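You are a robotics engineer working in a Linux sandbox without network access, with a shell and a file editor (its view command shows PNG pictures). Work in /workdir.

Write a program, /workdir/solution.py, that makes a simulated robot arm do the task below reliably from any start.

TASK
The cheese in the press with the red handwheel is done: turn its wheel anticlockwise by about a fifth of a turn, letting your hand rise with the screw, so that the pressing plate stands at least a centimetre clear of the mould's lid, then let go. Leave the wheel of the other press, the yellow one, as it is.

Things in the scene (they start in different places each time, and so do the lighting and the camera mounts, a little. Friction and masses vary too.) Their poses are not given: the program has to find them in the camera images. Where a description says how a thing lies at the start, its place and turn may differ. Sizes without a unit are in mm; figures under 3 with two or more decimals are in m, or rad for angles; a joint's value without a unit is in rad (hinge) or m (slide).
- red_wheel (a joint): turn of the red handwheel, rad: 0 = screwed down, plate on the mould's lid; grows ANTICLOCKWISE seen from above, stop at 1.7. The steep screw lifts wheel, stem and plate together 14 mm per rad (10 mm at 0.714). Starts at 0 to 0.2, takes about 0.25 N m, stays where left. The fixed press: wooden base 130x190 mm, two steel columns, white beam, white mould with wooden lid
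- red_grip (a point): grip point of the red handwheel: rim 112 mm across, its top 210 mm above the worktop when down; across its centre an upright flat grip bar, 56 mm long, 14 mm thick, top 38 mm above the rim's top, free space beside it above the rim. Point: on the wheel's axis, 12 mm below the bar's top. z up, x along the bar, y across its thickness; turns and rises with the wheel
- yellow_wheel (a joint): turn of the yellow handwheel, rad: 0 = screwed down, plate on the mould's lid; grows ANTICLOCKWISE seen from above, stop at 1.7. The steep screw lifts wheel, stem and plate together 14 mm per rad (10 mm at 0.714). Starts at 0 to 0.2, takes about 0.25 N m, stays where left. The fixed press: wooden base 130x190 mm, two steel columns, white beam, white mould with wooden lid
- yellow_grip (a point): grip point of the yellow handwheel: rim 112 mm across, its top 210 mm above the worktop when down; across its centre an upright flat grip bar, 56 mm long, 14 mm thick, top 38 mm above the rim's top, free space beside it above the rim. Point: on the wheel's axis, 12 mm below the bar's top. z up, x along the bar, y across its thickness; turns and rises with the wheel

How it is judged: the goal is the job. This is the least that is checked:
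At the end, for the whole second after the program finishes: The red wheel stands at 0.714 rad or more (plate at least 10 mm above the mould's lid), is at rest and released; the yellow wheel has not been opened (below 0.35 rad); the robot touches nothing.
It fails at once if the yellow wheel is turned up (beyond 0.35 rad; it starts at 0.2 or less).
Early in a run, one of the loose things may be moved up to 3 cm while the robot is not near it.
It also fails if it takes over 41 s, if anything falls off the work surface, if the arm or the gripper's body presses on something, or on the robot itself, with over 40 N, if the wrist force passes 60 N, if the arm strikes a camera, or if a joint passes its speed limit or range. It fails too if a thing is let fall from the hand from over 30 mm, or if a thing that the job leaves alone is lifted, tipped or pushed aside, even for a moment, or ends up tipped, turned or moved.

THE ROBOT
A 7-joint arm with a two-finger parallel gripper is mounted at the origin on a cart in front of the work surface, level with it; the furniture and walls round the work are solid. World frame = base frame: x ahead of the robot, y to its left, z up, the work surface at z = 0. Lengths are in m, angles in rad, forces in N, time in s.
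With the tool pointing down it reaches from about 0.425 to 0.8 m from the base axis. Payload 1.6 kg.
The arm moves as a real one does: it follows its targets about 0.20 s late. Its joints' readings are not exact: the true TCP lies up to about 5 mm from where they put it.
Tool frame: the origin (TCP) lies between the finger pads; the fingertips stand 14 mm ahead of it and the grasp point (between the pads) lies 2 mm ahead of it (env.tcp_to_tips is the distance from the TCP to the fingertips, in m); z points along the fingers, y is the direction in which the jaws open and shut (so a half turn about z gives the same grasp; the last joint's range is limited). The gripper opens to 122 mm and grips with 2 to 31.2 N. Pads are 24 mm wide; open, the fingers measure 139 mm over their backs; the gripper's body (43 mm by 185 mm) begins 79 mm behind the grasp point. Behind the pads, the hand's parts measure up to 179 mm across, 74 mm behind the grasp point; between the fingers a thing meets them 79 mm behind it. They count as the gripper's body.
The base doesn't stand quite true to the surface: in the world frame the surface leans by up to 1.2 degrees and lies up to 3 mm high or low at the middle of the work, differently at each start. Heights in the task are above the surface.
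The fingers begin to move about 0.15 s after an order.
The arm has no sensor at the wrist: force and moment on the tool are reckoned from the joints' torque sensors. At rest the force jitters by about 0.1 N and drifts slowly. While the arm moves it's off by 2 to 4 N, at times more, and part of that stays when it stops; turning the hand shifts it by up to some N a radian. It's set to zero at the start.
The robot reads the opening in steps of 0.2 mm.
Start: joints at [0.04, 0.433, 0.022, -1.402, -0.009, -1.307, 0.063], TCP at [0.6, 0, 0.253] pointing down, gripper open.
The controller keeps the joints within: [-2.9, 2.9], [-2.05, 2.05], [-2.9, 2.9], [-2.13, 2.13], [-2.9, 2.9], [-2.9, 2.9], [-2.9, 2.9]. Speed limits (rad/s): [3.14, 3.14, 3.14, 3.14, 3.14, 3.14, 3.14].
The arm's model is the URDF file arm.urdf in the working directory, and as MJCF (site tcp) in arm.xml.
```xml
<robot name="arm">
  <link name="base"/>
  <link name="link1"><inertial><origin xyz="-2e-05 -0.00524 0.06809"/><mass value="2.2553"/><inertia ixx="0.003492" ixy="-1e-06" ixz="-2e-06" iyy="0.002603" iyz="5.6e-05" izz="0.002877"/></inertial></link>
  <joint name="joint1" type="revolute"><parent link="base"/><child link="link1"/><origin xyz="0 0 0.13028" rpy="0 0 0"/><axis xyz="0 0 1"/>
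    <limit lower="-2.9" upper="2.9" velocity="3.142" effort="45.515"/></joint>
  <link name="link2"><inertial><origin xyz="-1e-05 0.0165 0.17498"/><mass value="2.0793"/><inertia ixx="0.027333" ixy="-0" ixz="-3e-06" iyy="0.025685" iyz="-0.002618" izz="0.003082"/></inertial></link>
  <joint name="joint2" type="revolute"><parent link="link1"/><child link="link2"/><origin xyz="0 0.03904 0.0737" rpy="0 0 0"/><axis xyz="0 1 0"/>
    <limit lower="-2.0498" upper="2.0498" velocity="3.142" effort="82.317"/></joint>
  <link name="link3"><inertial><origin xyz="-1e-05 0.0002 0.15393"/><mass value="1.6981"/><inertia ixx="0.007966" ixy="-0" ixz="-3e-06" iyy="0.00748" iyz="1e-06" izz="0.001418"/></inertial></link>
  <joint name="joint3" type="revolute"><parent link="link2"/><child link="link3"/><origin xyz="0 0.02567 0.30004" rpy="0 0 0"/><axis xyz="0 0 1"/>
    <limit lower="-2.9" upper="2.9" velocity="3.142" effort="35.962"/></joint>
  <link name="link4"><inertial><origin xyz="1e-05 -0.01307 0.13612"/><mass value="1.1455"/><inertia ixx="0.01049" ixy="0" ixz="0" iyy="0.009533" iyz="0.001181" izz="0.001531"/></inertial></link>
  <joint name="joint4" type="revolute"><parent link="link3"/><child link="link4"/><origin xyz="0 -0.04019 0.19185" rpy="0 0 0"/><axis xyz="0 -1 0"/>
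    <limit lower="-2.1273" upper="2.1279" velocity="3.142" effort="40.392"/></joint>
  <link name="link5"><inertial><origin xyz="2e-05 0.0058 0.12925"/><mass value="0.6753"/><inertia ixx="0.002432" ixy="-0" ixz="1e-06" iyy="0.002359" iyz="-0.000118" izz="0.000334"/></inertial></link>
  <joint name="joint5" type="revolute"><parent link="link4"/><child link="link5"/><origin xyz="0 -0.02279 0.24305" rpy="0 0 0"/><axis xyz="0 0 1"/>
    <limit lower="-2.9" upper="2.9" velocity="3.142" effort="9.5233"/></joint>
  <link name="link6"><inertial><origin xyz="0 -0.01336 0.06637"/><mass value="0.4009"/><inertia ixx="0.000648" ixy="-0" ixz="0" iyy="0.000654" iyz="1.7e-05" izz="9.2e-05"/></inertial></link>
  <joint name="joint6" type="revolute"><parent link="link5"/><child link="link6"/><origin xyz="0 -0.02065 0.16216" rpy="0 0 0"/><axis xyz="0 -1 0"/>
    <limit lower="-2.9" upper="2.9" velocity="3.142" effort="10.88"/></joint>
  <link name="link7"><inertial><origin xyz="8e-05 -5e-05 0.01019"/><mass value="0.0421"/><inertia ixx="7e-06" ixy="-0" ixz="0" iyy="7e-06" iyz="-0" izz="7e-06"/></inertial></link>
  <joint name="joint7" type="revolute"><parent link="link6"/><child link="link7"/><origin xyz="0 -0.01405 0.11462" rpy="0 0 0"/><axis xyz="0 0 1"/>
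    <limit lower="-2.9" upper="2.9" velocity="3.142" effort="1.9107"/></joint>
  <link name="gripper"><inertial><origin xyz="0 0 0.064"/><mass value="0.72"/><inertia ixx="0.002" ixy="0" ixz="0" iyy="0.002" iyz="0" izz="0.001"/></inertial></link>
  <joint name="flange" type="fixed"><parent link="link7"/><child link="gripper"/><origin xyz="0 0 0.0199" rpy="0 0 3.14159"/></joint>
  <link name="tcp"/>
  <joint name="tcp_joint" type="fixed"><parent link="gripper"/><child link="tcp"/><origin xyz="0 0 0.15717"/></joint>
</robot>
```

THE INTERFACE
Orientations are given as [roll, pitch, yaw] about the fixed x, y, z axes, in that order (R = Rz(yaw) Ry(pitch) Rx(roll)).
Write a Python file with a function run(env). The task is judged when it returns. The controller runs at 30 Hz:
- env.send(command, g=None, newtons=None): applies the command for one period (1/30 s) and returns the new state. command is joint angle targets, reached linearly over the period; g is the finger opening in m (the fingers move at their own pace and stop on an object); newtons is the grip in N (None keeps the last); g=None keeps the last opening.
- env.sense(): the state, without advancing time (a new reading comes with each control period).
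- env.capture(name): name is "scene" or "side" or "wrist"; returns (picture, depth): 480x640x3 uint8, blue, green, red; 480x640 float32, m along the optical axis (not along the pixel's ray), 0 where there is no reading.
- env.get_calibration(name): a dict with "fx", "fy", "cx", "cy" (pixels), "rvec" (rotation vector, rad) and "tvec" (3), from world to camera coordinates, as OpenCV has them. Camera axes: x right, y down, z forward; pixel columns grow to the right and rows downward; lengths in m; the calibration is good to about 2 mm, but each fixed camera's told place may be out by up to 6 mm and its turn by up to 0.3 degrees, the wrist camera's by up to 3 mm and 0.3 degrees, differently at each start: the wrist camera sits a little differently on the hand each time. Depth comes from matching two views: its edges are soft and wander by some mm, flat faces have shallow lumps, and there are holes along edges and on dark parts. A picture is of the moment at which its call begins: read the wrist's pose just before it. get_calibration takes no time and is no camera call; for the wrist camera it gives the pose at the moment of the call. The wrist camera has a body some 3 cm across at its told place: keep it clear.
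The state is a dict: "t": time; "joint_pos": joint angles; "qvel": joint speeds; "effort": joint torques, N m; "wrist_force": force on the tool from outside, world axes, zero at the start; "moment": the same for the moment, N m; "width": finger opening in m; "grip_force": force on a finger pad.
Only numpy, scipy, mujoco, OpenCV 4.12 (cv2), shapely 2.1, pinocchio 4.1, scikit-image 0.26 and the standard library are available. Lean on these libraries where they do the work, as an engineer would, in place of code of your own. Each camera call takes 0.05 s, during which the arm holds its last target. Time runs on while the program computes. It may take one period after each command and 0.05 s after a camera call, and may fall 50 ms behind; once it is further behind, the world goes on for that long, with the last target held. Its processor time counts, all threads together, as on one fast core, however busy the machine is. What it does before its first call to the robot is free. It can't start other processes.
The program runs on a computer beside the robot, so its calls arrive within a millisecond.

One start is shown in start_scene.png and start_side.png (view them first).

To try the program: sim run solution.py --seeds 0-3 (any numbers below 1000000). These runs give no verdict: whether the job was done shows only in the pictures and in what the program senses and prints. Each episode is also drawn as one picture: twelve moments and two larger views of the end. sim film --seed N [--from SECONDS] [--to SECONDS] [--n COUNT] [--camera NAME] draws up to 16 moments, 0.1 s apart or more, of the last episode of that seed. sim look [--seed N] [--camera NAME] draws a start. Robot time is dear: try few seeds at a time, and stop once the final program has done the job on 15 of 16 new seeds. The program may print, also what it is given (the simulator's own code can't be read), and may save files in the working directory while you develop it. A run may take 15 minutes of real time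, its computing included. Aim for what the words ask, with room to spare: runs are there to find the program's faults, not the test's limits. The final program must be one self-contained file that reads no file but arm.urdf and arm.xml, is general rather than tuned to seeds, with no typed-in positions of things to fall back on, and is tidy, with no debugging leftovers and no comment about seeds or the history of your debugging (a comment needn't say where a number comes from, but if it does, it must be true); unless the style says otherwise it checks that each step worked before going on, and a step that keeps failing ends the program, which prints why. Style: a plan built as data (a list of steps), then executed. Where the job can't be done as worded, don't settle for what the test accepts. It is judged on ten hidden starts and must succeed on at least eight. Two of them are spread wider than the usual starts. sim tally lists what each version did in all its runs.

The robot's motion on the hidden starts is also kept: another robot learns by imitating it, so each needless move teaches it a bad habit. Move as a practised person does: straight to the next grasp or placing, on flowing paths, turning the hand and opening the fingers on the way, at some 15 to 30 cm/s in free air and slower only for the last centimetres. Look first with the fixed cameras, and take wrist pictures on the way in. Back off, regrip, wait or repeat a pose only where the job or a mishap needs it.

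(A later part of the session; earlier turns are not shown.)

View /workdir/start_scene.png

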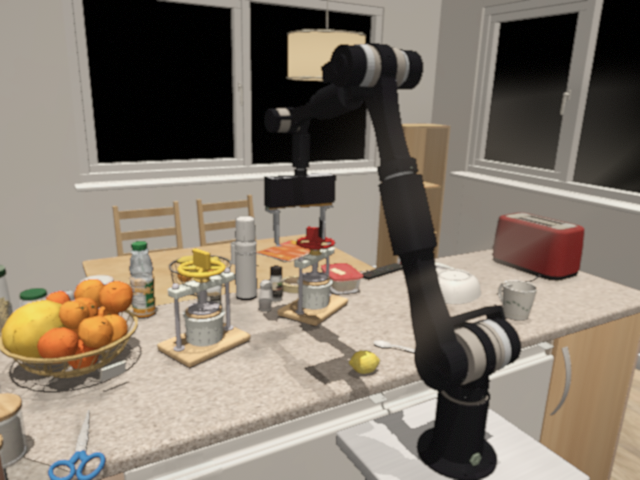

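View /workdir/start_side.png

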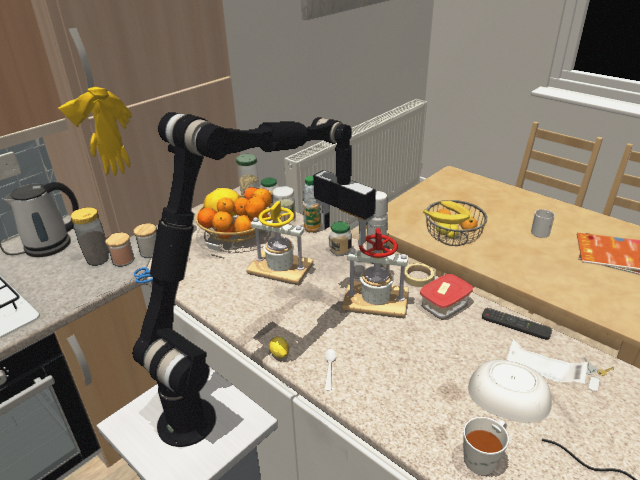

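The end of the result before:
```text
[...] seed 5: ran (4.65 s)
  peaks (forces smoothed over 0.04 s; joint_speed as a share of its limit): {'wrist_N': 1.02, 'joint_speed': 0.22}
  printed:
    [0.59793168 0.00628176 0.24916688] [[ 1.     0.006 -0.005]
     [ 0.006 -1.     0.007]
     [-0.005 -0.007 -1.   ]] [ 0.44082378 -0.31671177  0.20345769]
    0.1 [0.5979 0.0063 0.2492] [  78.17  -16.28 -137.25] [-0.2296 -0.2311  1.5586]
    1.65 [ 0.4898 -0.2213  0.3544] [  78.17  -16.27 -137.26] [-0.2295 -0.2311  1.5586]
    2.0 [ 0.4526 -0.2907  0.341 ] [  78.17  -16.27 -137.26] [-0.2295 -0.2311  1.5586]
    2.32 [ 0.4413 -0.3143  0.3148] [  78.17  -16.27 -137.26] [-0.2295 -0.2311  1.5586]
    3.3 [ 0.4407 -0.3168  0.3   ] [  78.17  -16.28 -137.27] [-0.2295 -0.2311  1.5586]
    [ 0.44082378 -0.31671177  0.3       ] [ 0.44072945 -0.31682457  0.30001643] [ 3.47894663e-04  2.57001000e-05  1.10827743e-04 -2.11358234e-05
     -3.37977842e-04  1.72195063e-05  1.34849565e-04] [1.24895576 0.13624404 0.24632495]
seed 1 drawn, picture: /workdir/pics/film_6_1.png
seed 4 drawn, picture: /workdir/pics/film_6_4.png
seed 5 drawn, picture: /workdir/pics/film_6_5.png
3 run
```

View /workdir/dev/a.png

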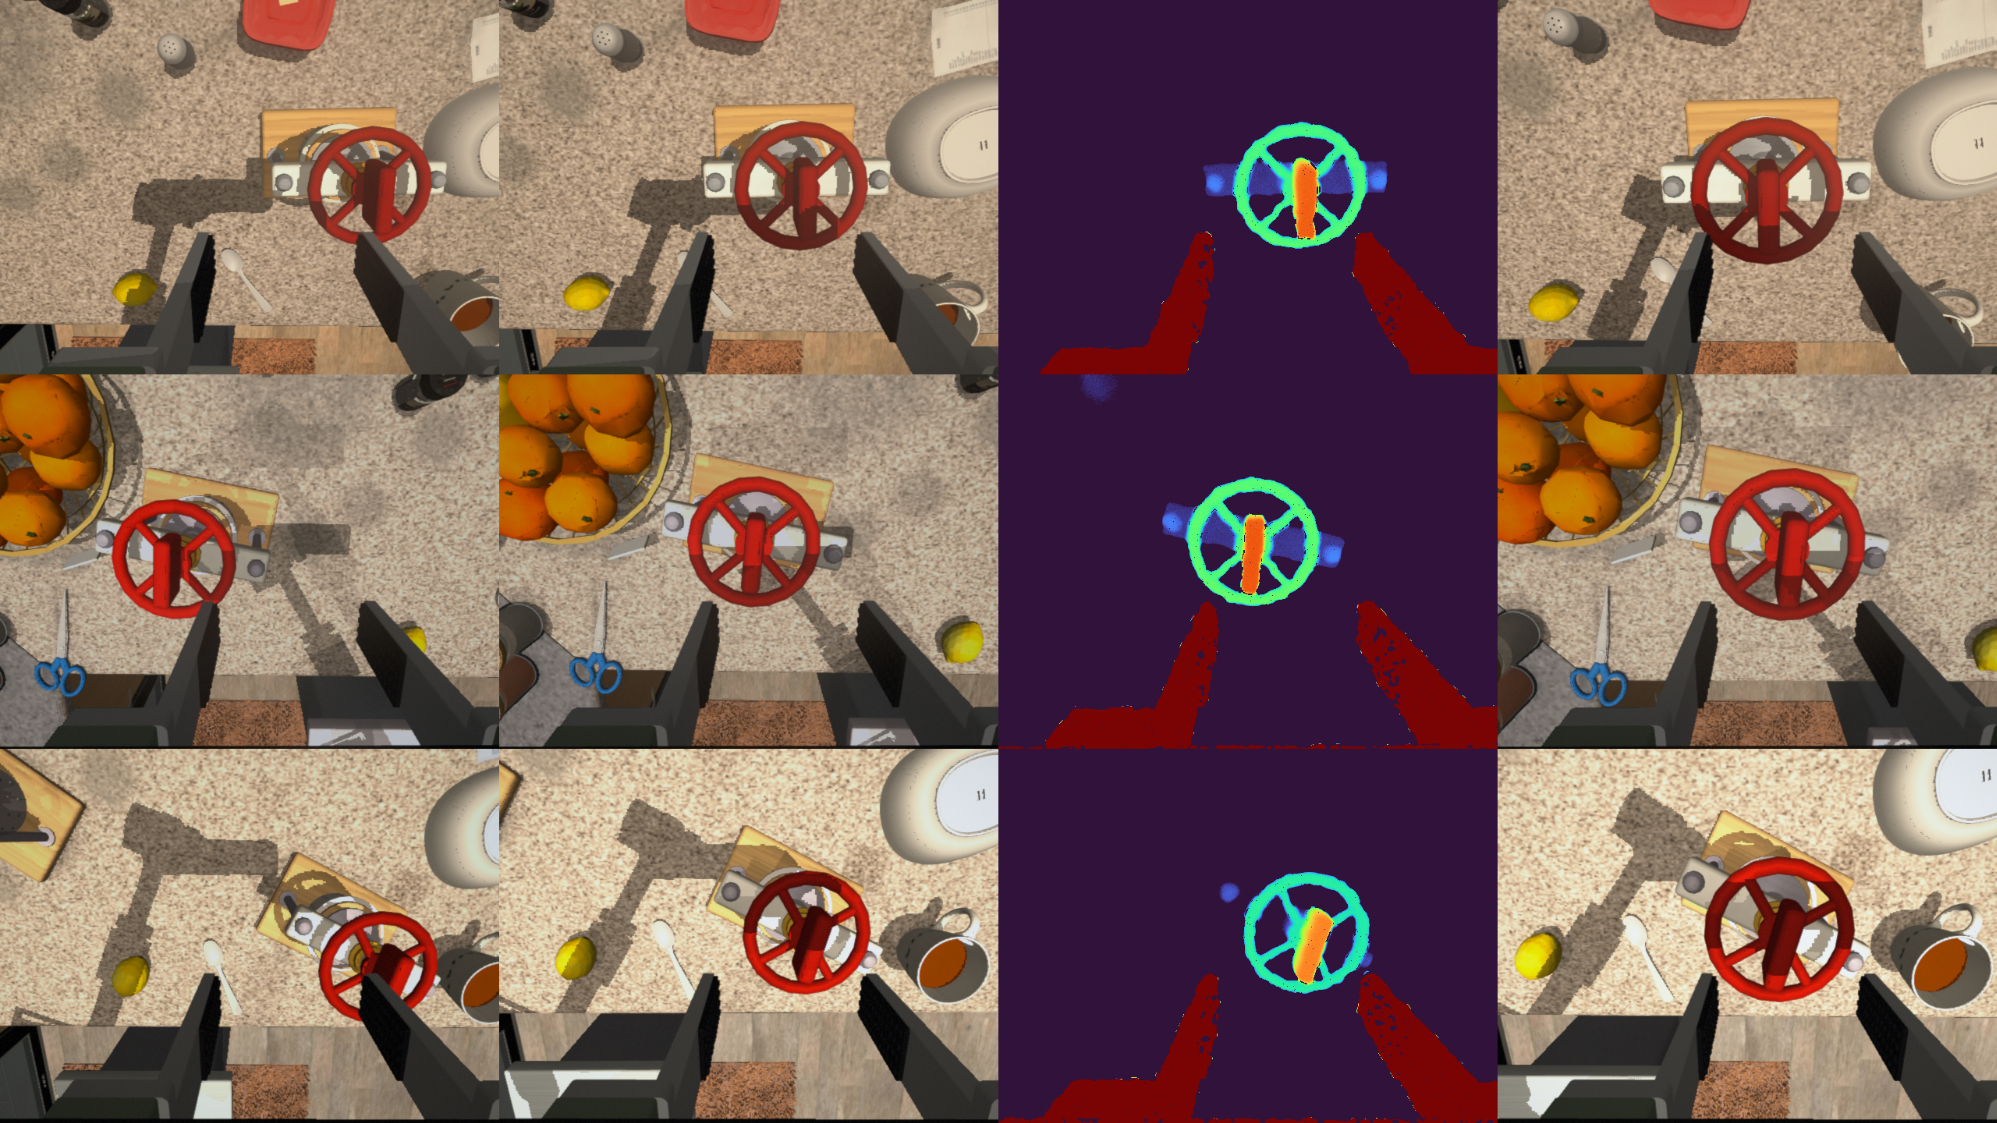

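```bash
cd /workdir; cat > solution.py <<'E'
"""Ease the cheese press with the red handwheel by a fifth of a turn.

The fixed cameras find the wheel, the wrist camera refines its pose on the way in, and the hand
grips the bar and follows the screw upwards while yielding to the forces it meets.
"""
from dataclasses import dataclass

import cv2
import mujoco
import numpy as np
from scipy import ndimage
from scipy.optimize import least_squares
from scipy.spatial.transform import Rotation

# The handwheel (m, rad).
RIM_RADIUS = 0.056
RIM_TUBE = 0.005            # half the rim's thickness
BAR_LENGTH = 0.056
BAR_THICKNESS = 0.014
BAR_ABOVE_RIM = 0.038
BAR_TOP_DOWN = 0.210 + BAR_ABOVE_RIM
GRIP_DEPTH = 0.012          # grip point below the bar's top
SCREW_LEAD = 0.014          # rise per radian
TURN = 2 * np.pi / 5
TURN_TOLERANCE = 0.2

# The robot and its pace (m, rad, s, N).
DT = 1 / 30
LAG = 0.2
GRASP_AHEAD = 0.002         # grasp point ahead of the TCP
JOINT_MARGIN = 0.1
OPENING = 0.064
GRIP_FORCE = 30.0
TRAVEL_SPEED = 0.27
FINAL_SPEED = 0.07
ACCELERATION = 0.7
HAND_TURN_SPEED = 1.0       # peak, rad/s
ARC_HEIGHT = 0.10           # top of the approach above the grip point
CLEAR_HEIGHT = 0.075        # hand's height above the grip point when clear of the wheel
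BUMP_FORCE = 18.0
JAM_FORCE = 40.0
FORCE_DEADBAND = 2.5
YIELD_RATE = 0.0004         # m/s per N
ATTEMPTS = 3

UP = np.array([0.0, 0.0, 1.0])


class StepFailed(Exception):
    """A step of the plan did not have the effect it should."""


@dataclass
class Wheel:
    """The grip point of a handwheel and the heading of its bar (known modulo half a turn)."""
    point: np.ndarray
    yaw: float


def nearest_half_turn(yaw, reference):
    """The heading equal to `yaw` modulo half a turn that lies nearest to `reference`."""
    return reference + (yaw - reference + np.pi / 2) % np.pi - np.pi / 2


def ease(u):
    u = np.clip(u, 0.0, 1.0)
    return u * u * (3 - 2 * u)


# ---------------------------------------------------------------- vision

class View:
    """One colour and depth picture, with its camera's pose and its red pixels."""

    def __init__(self, calibration, picture, depth):
        self.focal = np.array([calibration["fx"], calibration["fy"]])
        self.centre = np.array([calibration["cx"], calibration["cy"]])
        self.rotation = Rotation.from_rotvec(np.ravel(calibration["rvec"])).as_matrix()
        self.origin = -self.rotation.T @ np.ravel(calibration["tvec"])
        self.depth = depth
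        hsv = cv2.cvtColor(picture, cv2.COLOR_BGR2HSV)
        self.red = (cv2.inRange(hsv, (0, 125, 25), (6, 255, 255))
                    | cv2.inRange(hsv, (172, 125, 25), (180, 255, 255))) > 0

    @classmethod
    def take(cls, env, name):
        calibration = env.get_calibration(name)
        return cls(calibration, *env.capture(name))

    def rays(self, pixels):
        """World directions of pixels (column, row), scaled to unit depth."""
        flat = (pixels - self.centre) / self.focal
        return np.column_stack([flat, np.ones(len(flat))]) @ self.rotation

    def on_level(self, pixels, height):
        """Where the pixels' rays meet a level plane (x, y)."""
        rays = self.rays(pixels)
        return self.origin[:2] + rays[:, :2] * (height - self.origin[2]) / rays[:, 2:]

    def distance(self, points):
        return (points - self.origin) @ self.rotation[2]

    def project(self, points):
        local = (points - self.origin) @ self.rotation.T
        return local[..., :2] / local[..., 2:] * self.focal + self.centre

    def red_points(self):
        """The red pixels that have a depth, and their world points."""
        rows, cols = np.nonzero(self.red & (self.depth > 0))
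        pixels = np.column_stack([cols, rows])
        return pixels, self.origin + self.rays(pixels) * self.depth[rows, cols, None]


def red_patch_at_wheel_height(views):
    """The middle of the densest patch of red within reach at a handwheel's height, or None."""
    points = np.vstack([view.red_points()[1] for view in views])
    reach = np.hypot(points[:, 0], points[:, 1])
    points = points[(abs(points[:, 2] - BAR_TOP_DOWN + 0.025) < 0.045)
                    & (points[:, 0] > 0) & (reach > 0.3) & (reach < 0.9), :2]
    if len(points) < 30:
        return None
    edges = np.arange(-1.0, 1.0, 0.01)
    density = ndimage.gaussian_filter(np.histogram2d(*points.T, bins=(edges, edges))[0], 3)
    peak = edges[list(np.unravel_index(density.argmax(), density.shape))]
    near = points[np.linalg.norm(points - peak, axis=1) < 1.5 * RIM_RADIUS]
    return np.median(near, axis=0) if len(near) >= 30 else None


def draw_wheel(view, wheel, corner, size):
    """The wheel's silhouette (0 to 1) in the square window with the given top left pixel."""
    zoom = 4

    def pixels(offsets):
        points = wheel.point + Rotation.from_euler("z", wheel.yaw).apply(offsets)
        return np.round((view.project(points) - corner + 0.5) * zoom - 0.5).astype(np.int32)

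    rim_level = GRIP_DEPTH - BAR_ABOVE_RIM - RIM_TUBE
    angles = np.linspace(0, 2 * np.pi, 32, endpoint=False)
    radius = RIM_RADIUS - RIM_TUBE
    rim = pixels(np.column_stack([radius * np.cos(angles), radius * np.sin(angles),
                                  np.full_like(angles, rim_level)]))
    bar = pixels([(x * BAR_LENGTH / 2, y * BAR_THICKNESS / 2, z)
                  for x in (-1, 1) for y in (-1, 1) for z in (GRIP_DEPTH, rim_level)])
    tube = 2 * RIM_TUBE * zoom * view.focal[0] / view.distance(wheel.point)
    canvas = np.zeros((size * zoom, size * zoom), np.uint8)
    cv2.polylines(canvas, [rim], True, 255, max(1, round(tube)))
    spokes = [rim[[4, 20]], rim[[12, 28]]]
    cv2.polylines(canvas, spokes, False, 255, max(1, round(0.6 * tube)))
    cv2.fillConvexPoly(canvas, cv2.convexHull(bar), 255)
    return cv2.resize(canvas, (size, size), interpolation=cv2.INTER_AREA).astype(np.float32) / 255


def match_silhouettes(view, point, yaws):
    """For each heading: how well the wheel's silhouette fits near `point`, and at which pixel."""
    distance = view.distance(point)
    half = int(1.2 * RIM_RADIUS * view.focal[0] / distance) + 2
    slack = half // 2
    pixel = view.project(point)
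    middle = np.round(pixel).astype(int)

    # Red speaks for the wheel, other colours against it, and things in front say nothing.
    hidden = (view.depth > 0) & (view.depth < distance - 3 * RIM_RADIUS)
    evidence = np.where(view.red, 1, np.where(hidden, 0, -1)).astype(np.float32)
    window = cv2.getRectSubPix(evidence, (2 * (half + slack) + 1,) * 2, tuple(map(float, middle)))

    scores, pixels = [], []
    for yaw in yaws:
        silhouette = draw_wheel(view, Wheel(point, yaw), middle - half, 2 * half + 1)
        surround = cv2.dilate(silhouette, np.ones((3, 3))) - silhouette
        response = cv2.matchTemplate(window, silhouette - 0.5 * surround, cv2.TM_CCORR)
        _, best, _, shift = cv2.minMaxLoc(response)
        scores.append(best / (silhouette.sum() + 0.5 * surround.sum()))
        pixels.append(pixel + shift - slack)
    return np.array(scores), np.array(pixels)


def find_wheel(views):
    """The red wheel's rough pose from the fixed cameras, or None."""
    patch = red_patch_at_wheel_height(views)
    if patch is None:
        return None
    point = np.append(patch, BAR_TOP_DOWN - GRIP_DEPTH)
    yaws = np.linspace(-np.pi / 2, np.pi / 2, 24, endpoint=False)
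    matches = [(view, *match_silhouettes(view, point, yaws)) for view in views]
    matches = [match for match in matches if match[1].max() > 0.4]
    if not matches:
        return Wheel(point, 0.0)
    best = np.argmax(sum(scores for _, scores, _ in matches))

    def pixel_errors(xy):
        return np.concatenate([(view.project(np.append(xy, point[2])) - pixels[best]) * scores[best]
                               for view, scores, pixels in matches])

    return Wheel(np.append(least_squares(pixel_errors, patch).x, point[2]), yaws[best])


def measure_wheel(view, guess):
    """The red wheel's pose from a wrist picture, or None if rim and bar are not plainly seen."""
    pixels, points = view.red_points()
    near = ((np.linalg.norm(points[:, :2] - guess.point[:2], axis=1) < 2 * RIM_RADIUS)
            & (abs(points[:, 2] - guess.point[2] + 0.015) < 0.055))
    pixels, points = pixels[near], points[near]
    if len(points) < 1500:
        return None

    # The bar's top face gives the height and the heading.
    top = np.percentile(points[:, 2], 97)
    top = np.median(points[points[:, 2] > top - 0.005, 2])
    face = view.on_level(pixels[points[:, 2] > top - 0.004], top)
    spread, axes = np.linalg.eigh(np.cov(face.T))
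    thickness, length = np.sqrt(12 * np.abs(spread))
    if abs(length - BAR_LENGTH) > 0.012 or abs(thickness - BAR_THICKNESS) > 0.006:
        return None

    # The outer edge of the rim, taken from the colours, gives the axis.
    rim_level = top - BAR_ABOVE_RIM - RIM_TUBE
    outlines = cv2.findContours(view.red.astype(np.uint8), cv2.RETR_EXTERNAL, cv2.CHAIN_APPROX_NONE)[0]
    edge = view.on_level(np.vstack(outlines)[:, 0], rim_level)
    centre, radius = face.mean(axis=0), RIM_RADIUS
    for band in (0.008, 0.004, 0.002, 0.0015):
        rim = edge[abs(np.linalg.norm(edge - centre, axis=1) - radius) < band]
        if len(rim) < 150:
            return None
        fit = np.linalg.lstsq(np.column_stack([2 * rim, np.ones(len(rim))]), (rim ** 2).sum(axis=1),
                              rcond=None)[0]
        centre, radius = fit[:2], np.sqrt(fit[2] + fit[:2] @ fit[:2])
    if abs(radius - RIM_RADIUS) > 0.004 or np.linalg.norm(centre - face.mean(axis=0)) > 0.006:
        return None
    return Wheel(np.append(centre, top - GRIP_DEPTH), np.arctan2(axes[1, 1], axes[0, 1]))
E
cat > dev/off.py <<'E'
import sys;sys.path.insert(0,'.')
import pickle,glob,time,numpy as np
from solution import *
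for f in sorted(glob.glob('dev/[gh]_*.pkl')):
    d=pickle.load(open(f,'rb'));t=time.process_time()
    V=[View(*d[n]) for n in('scene','side')];w=find_wheel(V);print(f,w,round(time.process_time()-t,3))
    print('  scores',[match_silhouettes(v,w.point,[w.yaw])[0].round(2) for v in V],[find_wheel([v]) for v in V])
    for s,c,im,D in d.get('w',[]):
        t=time.process_time();r=measure_wheel(View(c,im,D),w);t=time.process_time()-t
        print('    ',r and ((r.point*1000).round(1),round(nearest_half_turn(r.yaw,0),3)),round(t,3))
E
python3 dev/off.py
```

```text
dev/g_1799219102750.pkl Wheel(point=array([0.58680218, 0.24349949, 0.236     ]), yaw=np.float64(-0.1308996938995748)) 0.047
  scores [array([0.61], dtype=float32), array([0.68], dtype=float32)] [Wheel(point=array([0.58571671, 0.2419531 , 0.236     ]), yaw=np.float64(-0.1308996938995748)), Wheel(point=array([0.59693637, 0.25448079, 0.236     ]), yaw=np.float64(0.13089969389957457))]
dev/g_1799219102774.pkl Wheel(point=array([ 0.57073533, -0.30326403,  0.236     ]), yaw=np.float64(0.0)) 0.041
  scores [array([0.06], dtype=float32), array([0.68], dtype=float32)] [Wheel(point=array([ 0.59511153, -0.261402  ,  0.236     ]), yaw=0.0), Wheel(point=array([ 0.56690715, -0.30424405,  0.236     ]), yaw=np.float64(0.0))]
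dev/g_1799219102874.pkl Wheel(point=array([0.58083436, 0.22534655, 0.236     ]), yaw=np.float64(-0.1308996938995748)) 0.037
  scores [array([0.5], dtype=float32), array([0.73], dtype=float32)] [Wheel(point=array([0.59847817, 0.21595767, 0.236     ]), yaw=np.float64(-0.2617993877991496)), Wheel(point=array([0.58393589, 0.23059425, 0.236     ]), yaw=np.float64(0.0))]
dev/h_1799219240120411.pkl Wheel(point=array([ 0.57073533, -0.30326403,  0.236     ]), yaw=np.float64(0.0)) 0.038
  scores [array([0.06], dtype=float32), array([0.68], dtype=float32)] [Wheel(point=array([ 0.59511153, -0.261402  ,  0.236     ]), yaw=0.0), Wheel(point=array([ 0.56690715, -0.30424405,  0.236     ]), yaw=np.float64(0.0))]
     None 0.003
     (array([ 564.6, -297.1,  236.6]), np.float64(0.042)) 0.006
     (array([ 564.6, -296.2,  236.9]), np.float64(0.036)) 0.006
     (array([ 564.7, -295.8,  237.2]), np.float64(0.039)) 0.006
     (array([ 564.8, -295.8,  237.3]), np.float64(0.011)) 0.006
dev/h_1799219242299667.pkl Wheel(point=array([0.52556609, 0.33222125, 0.236     ]), yaw=np.float64(-0.1308996938995748)) 0.039
  scores [array([0.65], dtype=float32), array([0.71], dtype=float32)] [Wheel(point=array([0.53518691, 0.33059632, 0.236     ]), yaw=np.float64(-0.1308996938995748)), Wheel(point=array([0.52492843, 0.33454938, 0.236     ]), yaw=np.float64(0.0))]
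     None 0.003
     (array([524.2, 326.8, 238.1]), np.float64(-0.087)) 0.005
     (array([524.8, 326.3, 238.3]), np.float64(-0.088)) 0.005
     (array([524.9, 326.2, 238.4]), np.float64(-0.101)) 0.005
     (array([525. , 326.2, 238.4]), np.float64(-0.085)) 0.006
dev/h_1799219242607128.pkl Wheel(point=array([ 0.44974874, -0.31612565,  0.236     ]), yaw=np.float64(-0.2617993877991496)) 0.039
  scores [array([0.23], dtype=float32), array([0.75], dtype=float32)] [Wheel(point=array([ 0.42366607, -0.33476139,  0.236     ]), yaw=0.0), Wheel(point=array([ 0.44781871, -0.31526133,  0.236     ]), yaw=np.float64(-0.2617993877991496))]
     None 0.003
     None 0.004
     (array([ 449.4, -319. ,  232.1]), np.float64(-0.26)) 0.006
     (array([ 449.6, -318.8,  232.2]), np.float64(-0.259)) 0.006
     (array([ 449.6, -318.7,  232.2]), np.float64(-0.273)) 0.006
```

```bash
cd /workdir; cat >> solution.py <<'E'


# ---------------------------------------------------------------- motion

class Arm:
    """Drives the TCP through positions and headings with the tool pointing straight down."""

    def __init__(self, env):
        self.env = env
        self.model = mujoco.MjModel.from_xml_path("arm.xml")
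        self.data = mujoco.MjData(self.model)
        self.state = env.sense()
        self.target = np.array(self.state["joint_pos"])
        self.posture = self.target.copy()
        self.point, self.yaw = self.sensed_pose()
        self.force_zero = np.zeros(3)

    def forward(self, joints):
        self.data.qpos[:] = joints
        mujoco.mj_kinematics(self.model, self.data)
        mujoco.mj_comPos(self.model, self.data)
        return self.data.site_xpos[0].copy(), self.data.site_xmat[0].reshape(3, 3).copy()

    def sensed_pose(self):
        point, rotation = self.forward(self.state["joint_pos"])
        return point, np.arctan2(rotation[1, 0], rotation[0, 0])

    def solve(self, point, yaw, joints, iterations=4):
        """Joint angles for a pose, near `joints`, with the elbow kept up."""
        goal = Rotation.from_euler("xyz", [np.pi, 0, yaw]).as_matrix()
        jacobian = np.zeros((6, 7))
        weights = np.array([1, 1, 0.05, 1, 0.3, 1, 1])
        for _ in range(iterations):
            position, rotation = self.forward(joints)
            mujoco.mj_jacSite(self.model, self.data, jacobian[:3], jacobian[3:], 0)
            error = np.append(point - position, Rotation.from_matrix(goal @ rotation.T).as_rotvec())
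            weighted = jacobian * weights
            step = weighted.T @ np.linalg.solve(weighted @ jacobian.T + 1e-5 * np.eye(6), error)
            joints = joints + step / max(1.0, abs(step).max() / 0.2)
        return joints

    def can_reach(self, poses):
        """Whether the poses (point, yaw) can be passed in turn within the joints' ranges."""
        joints, yaw_before = self.target, self.yaw
        for point, yaw in poses:
            for heading in np.linspace(yaw_before, yaw, 4):
                joints = self.solve(point, heading, joints, iterations=5)
            yaw_before = yaw
            if (np.linalg.norm(self.forward(joints)[0] - point) > 0.001
                    or np.any(abs(joints) > self.model.jnt_range[:, 1] - JOINT_MARGIN)):
                return False
        return True

    def move(self, point, yaw, opening=None, newtons=None):
        """Command a pose for one control period."""
        self.point, self.yaw = np.array(point), yaw
        self.target = self.solve(self.point, yaw, self.target)
        self.state = self.env.send(self.target, g=opening, newtons=newtons)

    def hold(self, seconds, until=lambda: False, opening=None):
        """Stay put until the condition holds or the time is up; tells whether it held."""
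        for _ in range(round(seconds / DT)):
            self.move(self.point, self.yaw, opening)
            if until():
                return True
        return False

    def force(self):
        return self.state["wrist_force"] - self.force_zero

    def give_way(self):
        """The shift for one period by which the hand yields to the force on it."""
        force = self.force()
        if np.linalg.norm(force) > JAM_FORCE:
            raise StepFailed("the force on the hand rose too high")
        return (force - np.clip(force, -FORCE_DEADBAND, FORCE_DEADBAND)) * YIELD_RATE * DT


def paced(path, slow_length=0.0):
    """A path resampled to one point per period, from rest to rest, slow over its last stretch."""
    lengths = np.linalg.norm(np.diff(path, axis=0), axis=1)
    path = path[np.append(True, lengths > 1e-7)]
    along = np.append(0, np.cumsum(lengths[lengths > 1e-7]))
    left = along[-1] - along
    speed = np.minimum.reduce([
        np.full_like(along, TRAVEL_SPEED),
        np.sqrt(2 * ACCELERATION * np.minimum(along, left)),
        np.sqrt(FINAL_SPEED ** 2 + 2 * ACCELERATION * np.maximum(left - slow_length, 0))])
    times = np.append(0, np.cumsum(2 * np.diff(along) / (speed[1:] + speed[:-1])))
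    ticks = np.linspace(0, times[-1], int(np.ceil(times[-1] / DT)) + 1)[1:]
    return np.column_stack([np.interp(ticks, times, axis) for axis in path.T])


def arc_over(start, goal):
    """A path that rises from `start`, crosses above the wheels and comes straight down on `goal`."""
    entry = goal + ENTRY_HEIGHT * UP
    bulge = min(1.0, np.linalg.norm((goal - start)[:2]) / 0.1)
    handles = [end + bulge * max(0.0, goal[2] + ARC_HEIGHT - end[2]) * UP for end in (start, entry)]
    u = np.linspace(0, 1, 200)[:, None]
    curve = ((1 - u) ** 3 * start + 3 * u * (1 - u) ** 2 * handles[0]
             + 3 * u ** 2 * (1 - u) * handles[1] + u ** 3 * entry)
    return np.vstack([curve, np.linspace(entry, goal, 40)[1:]])


# ---------------------------------------------------------------- the job

class Job:
    """The steps of the job and what is known about the red wheel."""

    def __init__(self, env):
        self.env = env
        self.arm = Arm(env)
        self.wheel = None
        self.goal_yaw = None    # the bar's heading when done; set by the first close look

    def grasp_point(self):
        return self.wheel.point + GRASP_AHEAD * UP

    def turn_left(self):
        return TURN if self.goal_yaw is None else self.goal_yaw - self.wheel.yaw

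    def look_closely(self):
        """Update the wheel's pose from a wrist picture; tells whether it was seen."""
        seen = measure_wheel(View.take(self.env, "wrist"), self.wheel)
        if seen is None:
            return False
        self.wheel = Wheel(seen.point, nearest_half_turn(seen.yaw, self.wheel.yaw))
        if self.goal_yaw is None:
            self.goal_yaw = self.wheel.yaw + TURN
        print("DBG look", self.arm.state["t"], self.wheel, self.arm.sensed_pose(), self.arm.point)
        return True

    def locate(self):
        """Find the wheel with the fixed cameras and choose which way round to grip its bar."""
        wheel = find_wheel([View.take(self.env, name) for name in ("scene", "side")])
        if wheel is None:
            raise StepFailed("no red handwheel is in sight of the fixed cameras")
        nearest = nearest_half_turn(wheel.yaw, self.arm.yaw)
        for yaw in (nearest, nearest - np.copysign(np.pi, nearest - self.arm.yaw)):
            if self.arm.can_reach([(wheel.point, yaw), (wheel.point + CLEAR_HEIGHT * UP, yaw + TURN)]):
                self.wheel = Wheel(wheel.point, yaw)
                print("DBG", self.wheel)
                return
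        raise StepFailed("the red handwheel is out of reach")

    def reach(self):
        """Swing over and down astride the bar, correcting the aim by a wrist picture on the way."""
        arm = self.arm
        aim, aim_yaw, start_yaw = self.grasp_point(), self.wheel.yaw, arm.yaw
        path = paced(arc_over(arm.point, aim), ENTRY_HEIGHT)
        off_axis = np.linalg.norm(path[:, :2] - aim[:2], axis=1)
        entry = int(np.argmax((off_axis < 0.005) & (path[:, 2] < aim[2] + ENTRY_HEIGHT + 0.01)))
        swing = max(0.85 * entry, 1.5 * abs(aim_yaw - start_yaw) / HAND_TURN_SPEED / DT, 1)
        tick, index, looks, next_look, seen_at = 0, 0, 0, 0, None
        while index < len(path):
            over_wheel = np.linalg.norm(arm.sensed_pose()[0][:2] - aim[:2]) < LOOK_DISTANCE
            if seen_at is None and tick >= next_look and (over_wheel or index == entry):
                looks, next_look = looks + 1, tick + 4
                if self.look_closely():
                    seen_at = tick
                elif looks == 5:
                    raise StepFailed("the wrist camera does not show the red wheel where expected")
            tick += 1
            blend = 0.0 if seen_at is None else ease((tick - seen_at) * DT / CORRECTION_TIME)
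            yaw = start_yaw + (aim_yaw - start_yaw) * ease(tick / swing)
            arm.move(path[index] + blend * (self.grasp_point() - aim),
                     yaw + blend * (self.wheel.yaw - aim_yaw), OPENING)
            if np.linalg.norm(arm.force()) > BUMP_FORCE:
                raise StepFailed("the hand met something on the way to the bar")
            # The fingers go down beside the bar only once it has been seen and the hand is turned.
            if index != entry or (seen_at is not None and tick >= swing):
                index += 1

    def grip(self):
        """Close on the bar, letting it centre the hand."""
        arm = self.arm
        for _ in range(round(2.0 / DT)):
            if arm.state["width"] > BAR_THICKNESS + 0.015:
                arm.force_zero = np.array(arm.state["wrist_force"])
            arm.move(arm.point + arm.give_way(), arm.yaw, 0.0, GRIP_FORCE)
            if (arm.state["grip_force"] > 0.7 * GRIP_FORCE
                    and abs(arm.state["width"] - BAR_THICKNESS) < 0.004):
                return
        raise StepFailed(f"the fingers closed to {arm.state['width'] * 1000:.0f} mm, not on the bar")

    def turn(self):
        """Turn anticlockwise, rising with the screw."""
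        arm = self.arm
        angle = self.turn_left()
        ticks = max(10, round(1.5 * angle / HAND_TURN_SPEED / DT))
        for step in np.diff(angle * ease(np.arange(ticks + 1 + round(LAG / DT)) / ticks)):
            rise = SCREW_LEAD * step * UP
            arm.move(arm.point + rise + arm.give_way(), arm.yaw + step)
            self.wheel = Wheel(self.wheel.point + rise, self.wheel.yaw + step)
            if abs(arm.state["width"] - BAR_THICKNESS) > 0.008:
                raise StepFailed("the bar slipped in the fingers")

    def release(self):
        arm = self.arm
        if not arm.hold(2.0, lambda: arm.state["width"] > BAR_THICKNESS + 0.015, OPENING):
            raise StepFailed("the fingers did not open")
        arm.force_zero = np.array(arm.state["wrist_force"])

    def withdraw(self):
        """Lift the hand straight up, clear of the wheel."""
        arm = self.arm
        rise = self.grasp_point()[2] + CLEAR_HEIGHT - arm.point[2]
        if rise > 0.002:
            for point in paced(np.linspace(arm.point, arm.point + rise * UP, 100)):
                arm.move(point, arm.yaw)
        if not arm.hold(1.0, lambda: np.linalg.norm(arm.sensed_pose()[0] - arm.point) < 0.003):
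            raise StepFailed("the hand did not come clear of the wheel")

    def confirm(self):
        """See that the wheel stands where it was turned to."""
        if not self.look_closely():
            raise StepFailed("the wrist camera does not show the red wheel")
        if self.turn_left() > TURN_TOLERANCE:
            raise StepFailed(f"the wheel is still {self.turn_left():.2f} rad short")


# Each step, and the step from which the plan is taken up again should it fail.
PLAN = [
    (Job.locate, Job.locate),
    (Job.reach, Job.reach),
    (Job.grip, Job.reach),
    (Job.turn, Job.reach),
    (Job.release, Job.release),
    (Job.withdraw, Job.withdraw),
    (Job.confirm, Job.reach),
]
BACK_OFF = [Job.release, Job.withdraw]


def run(env):
    job = Job(env)
    steps = [step for step, _ in PLAN]
    failures = dict.fromkeys(steps, 0)
    index = 0
    while index < len(PLAN):
        step, resume = PLAN[index]
        try:
            step(job)
            index += 1
        except StepFailed as failure:
            print(f"{step.__name__} failed: {failure}")
            failures[step] += 1
            try:
                for recovery in BACK_OFF if resume is Job.reach else []:
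                    recovery(job)
            except StepFailed as stuck:
                print(f"Stopping, unable to back off: {stuck}")
                return
            if failures[step] == ATTEMPTS:
                print(f"Stopping: {step.__name__} failed {ATTEMPTS} times.")
                return
            index = steps.index(resume)
    print(f"Done: the red wheel was turned by {TURN - job.turn_left():.2f} rad and let go.")
E
python3 - <<'E'
s=open('solution.py').read()
s=s.replace("ARC_HEIGHT = 0.10           # top of the approach above the grip point\n","""ARC_HEIGHT = 0.13           # the approach curve's control points above the grip point
ENTRY_HEIGHT = 0.035        # last, straight and slow stretch of the approach
LOOK_DISTANCE = 0.045       # the wrist picture is taken this near the wheel's axis
CORRECTION_TIME = 0.45
""").replace("        self.posture = self.target.copy()\n","")
open('solution.py','w').write(s)
E
cat > dev/mk.sh <<'E'
cat /workdir/solution.py > /workdir/dev/t.py
cat >> /workdir/dev/t.py <<'F'

_run=run
def run(env):
    log=[];mv=Arm.move
    def move(self,*a,**k):
        mv(self,*a,**k);s=self.state;p,y=self.sensed_pose()
        log.append(np.r_[s['t'],self.point*1e3,self.yaw,p*1e3,y,s['width']*1e3,s['grip_force'],s['wrist_force'],s['moment'][2],s['joint_pos']])
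    Arm.move=move
    _run(env)
    import time
    np.save('/workdir/dev/l_%d.npy'%(time.time()*1e6),np.array(log))
F
E
sh dev/mk.sh; sim run dev/t.py --seeds 0-1
python3 - <<'E'
import numpy as np,glob
np.set_printoptions(precision=2,suppress=True,linewidth=200)
print(np.load(sorted(glob.glob('dev/l_*'))[-1])[::3,:15])
E
```

```text
seed 0: ran (7.23 s)
  peaks (forces smoothed over 0.04 s; joint_speed as a share of its limit): {'wrist_N': 10.54, 'joint_speed': 0.51}
  printed:
    DBG Wheel(point=array([0.58083436, 0.22534655, 0.236     ]), yaw=np.float64(-0.1308996938995748))
    DBG look 1.3667 Wheel(point=array([0.58162379, 0.22241664, 0.24621284]), yaw=np.float64(-0.07153426539820917)) (array([0.58225692, 0.18628855, 0.33222929]), np.float64(-0.12727607788034917)) [0.58117851 0.2209139  0.29504739]
    DBG look 5.8833 Wheel(point=array([0.58388158, 0.22002284, 0.26354039]), yaw=np.float64(1.1702299022972622)) (array([0.57994598, 0.22242134, 0.33832132]), np.float64(1.184123555884629)) [0.58000439 0.22241403 0.34080576]
    Done: the red wheel was turned by 1.24 rad and let go.
seed 1: ran (7.63 s)
  peaks (forces smoothed over 0.04 s; joint_speed as a share of its limit): {'wrist_N': 10.79, 'joint_speed': 0.46}
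  printed:
    DBG Wheel(point=array([ 0.57073533, -0.30326403,  0.236     ]), yaw=np.float64(0.0))
    DBG look 1.6667 Wheel(point=array([ 0.56463635, -0.29639514,  0.23692142]), yaw=np.float64(0.028071762665100586)) (array([ 0.57510941, -0.26216838,  0.32607292]), np.float64(0.004404558567440634)) [ 0.57107162 -0.29960918  0.29015931]
    DBG look 6.2833 Wheel(point=array([ 0.56449648, -0.29977874,  0.25442944]), yaw=np.float64(1.257241944852601)) (array([ 0.56366695, -0.29867864,  0.33077317]), np.float64(1.2803678619273893)) [ 0.5652925  -0.29639514  0.33151434]
    Done: the red wheel was turned by 1.23 rad and let go.
seed 0 drawn, picture: /workdir/pics/film_8_0.png
seed 1 drawn, picture: /workdir/pics/film_8_1.png
2 run
[[   0.13  598.97    3.61  252.82   -0.    599.02    3.63  252.13   -0.    121.92    0.     -0.15   -0.02   -0.08   -0.01]
 [   0.23  598.95    3.32  258.17   -0.    598.96    3.52  252.44   -0.    121.92    0.     -0.4     0.04   -0.5    -0.  ]
 [   0.33  598.71    0.79  270.56   -0.    598.57    3.03  254.52   -0.    112.69    0.      0.69    1.61   -0.6     0.15]
 [   0.43  597.9    -7.99  287.98   -0.    598.33    2.67  261.61   -0.     94.39    0.      0.23    1.79   -1.55    0.14]
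 [   0.53  596.24  -26.06  306.2    -0.    598.27    1.89  274.64    0.     74.9     0.     -0.12    0.25   -0.95    0.01]
 [   0.63  594.13  -49.    319.89   -0.    597.88   -7.07  291.13    0.01   65.32    0.      0.57    3.39   -0.84    0.22]
 [   0.73  591.84  -73.94  329.5    -0.    596.73  -25.22  307.13    0.01   64.12    0.     -1.04    2.44   -0.97    0.13]
 [   0.83  589.45  -99.87  336.01   -0.    595.08  -46.79  320.01    0.01   63.95    0.      1.49    2.07    0.05    0.19]
 [   0.93  587.02 -126.3   339.98   -0.    593.11  -71.16  329.52    0.01   63.95    0.     -0.57    2.29   -0.85    0.16]
 [   1.03  584.56 -152.97  341.72   -0.    590.62  -96.5   337.08    0.01   63.95    0.      0.88    1.18    0.99    0.12]
 [   1.13  582.11 -179.7   341.31   -0.    587.83 -122.5   344.25    0.01   63.95    0.      0.97    2.41    0.73    0.21]
 [   1.23  579.66 -206.29  338.67   -0.    585.55 -148.72  347.89    0.01   63.95    0.      0.04    2.69    0.01    0.22]
 [   1.33  577.25 -232.51  333.48   -0.    583.25 -175.1   347.54    0.01   63.95    0.      0.94    0.74    1.17    0.06]
 [   1.43  574.91 -257.87  325.05   -0.    580.84 -201.7   344.85    0.01   63.95    0.      0.15    2.79    0.13    0.2 ]
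 [   1.53  572.77 -281.15  312.03    0.    578.48 -227.89  339.27    0.01   63.95    0.      1.08    3.38    0.78    0.3 ]
 [   1.63  571.33 -296.75  295.53    0.    576.11 -253.72  330.06    0.01   63.95    0.      0.31    1.88    1.31    0.15]
 [   1.78  570.44 -302.14  280.82    0.    572.91 -291.    312.34   -0.01   63.95    0.     -0.23    0.45    0.46    0.15]
 [   1.88  568.85 -301.14  271.9     0.01  571.32 -299.02  298.55   -0.01   63.95    0.      0.8     0.16    1.99    0.09]
 [   1.98  566.85 -298.89  265.24    0.02  571.32 -297.25  284.27    0.01   63.95    0.      0.55    0.35    1.6     0.08]
 [   2.08  565.19 -297.01  258.53    0.03  570.19 -296.65  274.43    0.02   63.95    0.      0.42    0.99   -0.28    0.06]
 [   2.18  564.64 -296.4   251.66    0.03  567.99 -296.29  265.85    0.02   63.95    0.     -0.36    0.48   -0.17    0.01]
 [   2.28  564.64 -296.4   244.7     0.03  566.08 -296.35  258.27    0.03   63.95    0.      0.14    1.6     0.91    0.12]
 [   2.38  564.64 -296.4   239.51    0.03  565.41 -296.34  251.54    0.03   63.95    0.      0.43    2.27    0.44    0.19]
 [   2.48  564.64 -296.4   238.92    0.03  565.14 -295.81  244.78    0.03   63.95    0.      0.01    1.28    0.53    0.08]
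 [   2.58  564.64 -296.4   238.92    0.03  564.63 -296.41  241.1     0.03   63.27    0.      0.38    1.44    0.48    0.13]
 [   2.68  564.64 -296.4   238.92    0.03  564.49 -296.79  239.84    0.03   48.91    0.      0.26    1.42    0.41    0.12]
 [   2.78  564.64 -296.4   238.92    0.03  564.49 -296.85  239.36    0.03   29.93    0.     -0.05    1.98    0.26    0.15]
 [   2.88  564.64 -296.4   238.92    0.03  564.42 -297.63  239.22    0.03   13.85   29.98   -0.78    2.33   -0.19    0.11]
 [   2.98  564.64 -296.4   239.06    0.04  564.44 -297.72  239.21    0.03   13.85   29.98   -1.      0.85    0.46    0.1 ]
 [   3.08  564.64 -296.4   239.47    0.07  564.44 -297.72  239.21    0.03   13.85   29.98   -0.81    0.92    0.76    0.04]
 [   3.18  564.64 -296.4   240.1     0.11  564.44 -297.76  239.37    0.04   13.85   29.99   -0.2     0.86    1.15   -0.13]
 [   3.28  564.64 -296.4   240.93    0.17  564.43 -297.83  239.76    0.07   13.85   29.99    0.85    0.84    2.67   -0.14]
 [   3.38  564.64 -296.4   241.97    0.24  564.42 -297.95  240.32    0.11   13.85   30.01    0.25    0.9     5.72   -0.17]
 [   3.48  564.64 -296.4   243.27    0.32  564.44 -298.1   241.08    0.17   13.85   30.03    2.5     1.28    7.36   -0.15]
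 [   3.58  564.66 -296.4   244.69    0.41  564.49 -298.3   242.06    0.24   13.85   30.06    2.37    1.88    7.34   -0.11]
 [   3.68  564.66 -296.4   246.2     0.51  564.58 -298.52  243.14    0.32   13.85   30.1     2.14    1.37    7.09   -0.17]
 [   3.78  564.67 -296.4   247.76    0.61  564.69 -298.76  244.35    0.41   13.85   30.14    2.16    1.94    8.06   -0.13]
 [   3.88  564.67 -296.4   249.36    0.71  564.84 -299.06  245.62    0.5    13.85   30.17    2.57    0.97   10.47   -0.23]
 [   3.98  564.69 -296.4   251.03    0.8   565.01 -299.31  246.97    0.6    14.02   30.22    2.14    1.2     9.55   -0.21]
 [   4.08  564.69 -296.4   252.61    0.9   565.2  -299.58  248.31    0.69   14.02   30.28    3.51    2.94    7.37   -0.1 ]
 [   4.18  564.74 -296.4   254.08    0.99  565.43 -299.81  249.64    0.79   14.02   30.32    3.79    1.38    8.79   -0.24]
 [   4.28  564.77 -296.4   255.44    1.07  565.65 -300.03  250.94    0.88   14.02   30.36    2.45    3.13    8.91   -0.08]
 [   4.38  564.78 -296.4   256.66    1.14  565.89 -300.18  252.17    0.97   14.02   30.42    2.91    2.99    7.04   -0.08]
 [   4.48  564.83 -296.4   257.68    1.2   566.12 -300.32  253.28    1.05   14.02   30.42    4.63    1.24    7.47   -0.27]
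 [   4.58  564.91 -296.4   258.48    1.25  566.32 -300.45  254.24    1.12   14.02   30.42    4.33    2.28    7.65   -0.19]
 [   4.68  564.98 -296.4   259.09    1.27  566.5  -300.51  255.04    1.18   14.02   30.43    3.95    2.47    7.07   -0.14]
 [   4.78  565.06 -296.4   259.4     1.28  566.64 -300.54  255.66    1.22   14.02   30.44    4.96    2.82    7.38   -0.18]
 [   4.88  565.18 -296.4   259.6     1.28  566.73 -300.58  256.04    1.25   14.02   30.42    5.5     1.81    8.11   -0.27]
 [   4.98  565.29 -296.4   259.8     1.28  566.76 -300.6   256.23    1.26   14.02   30.41    4.99    0.95    6.99   -0.26]
 [   5.08  565.29 -296.4   259.8     1.28  566.79 -300.58  256.31    1.26   14.02   30.4     5.11    1.73    6.59   -0.23]
 [   5.18  565.29 -296.4   259.8     1.28  565.68 -299.93  255.07    1.29   18.3     0.      1.36    3.6     1.29    0.14]
 [   5.28  565.29 -296.4   260.3     1.28  565.05 -295.04  254.98    1.29   35.23    0.      1.49    6.18    0.09    0.11]
 [   5.38  565.29 -296.4   265.53    1.28  567.56 -294.25  254.55    1.29   54.55    0.      1.66    4.3    -0.09    0.16]
 [   5.48  565.29 -296.4   277.37    1.28  565.51 -292.99  256.62    1.29   62.93    0.      1.63    4.9    -0.8     0.08]
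 [   5.58  565.29 -296.4   295.65    1.28  563.49 -293.51  264.82    1.29   63.78    0.      0.39    4.9    -1.2     0.12]
 [   5.68  565.29 -296.4   313.94    1.28  564.01 -295.69  279.71    1.29   63.95    0.      1.61    5.84   -0.81    0.16]
 [   5.78  565.29 -296.4   325.77    1.28  563.56 -297.67  297.22    1.28   63.95    0.      1.77    4.1    -1.18    0.07]
 [   5.88  565.29 -296.4   331.      1.28  562.92 -299.1   312.62    1.28   63.95    0.      0.86    5.93   -1.09    0.21]
 [   5.98  565.29 -296.4   331.51    1.28  563.48 -298.6   323.21    1.28   63.95    0.     -0.61    4.57   -0.86    0.26]
 [   6.08  565.29 -296.4   331.51    1.28  563.48 -298.82  328.23    1.28   63.95    0.      2.51    5.24   -0.18    0.07]
 [   6.18  565.29 -296.4   331.51    1.28  563.49 -298.78  329.94    1.28   63.95    0.      0.99    5.16   -1.6     0.16]
 [   6.28  565.29 -296.4   331.51    1.28  563.67 -298.68  330.77    1.28   63.95    0.      0.03    5.59   -1.77    0.24]]
```

View /workdir/pics/film_8_1.png

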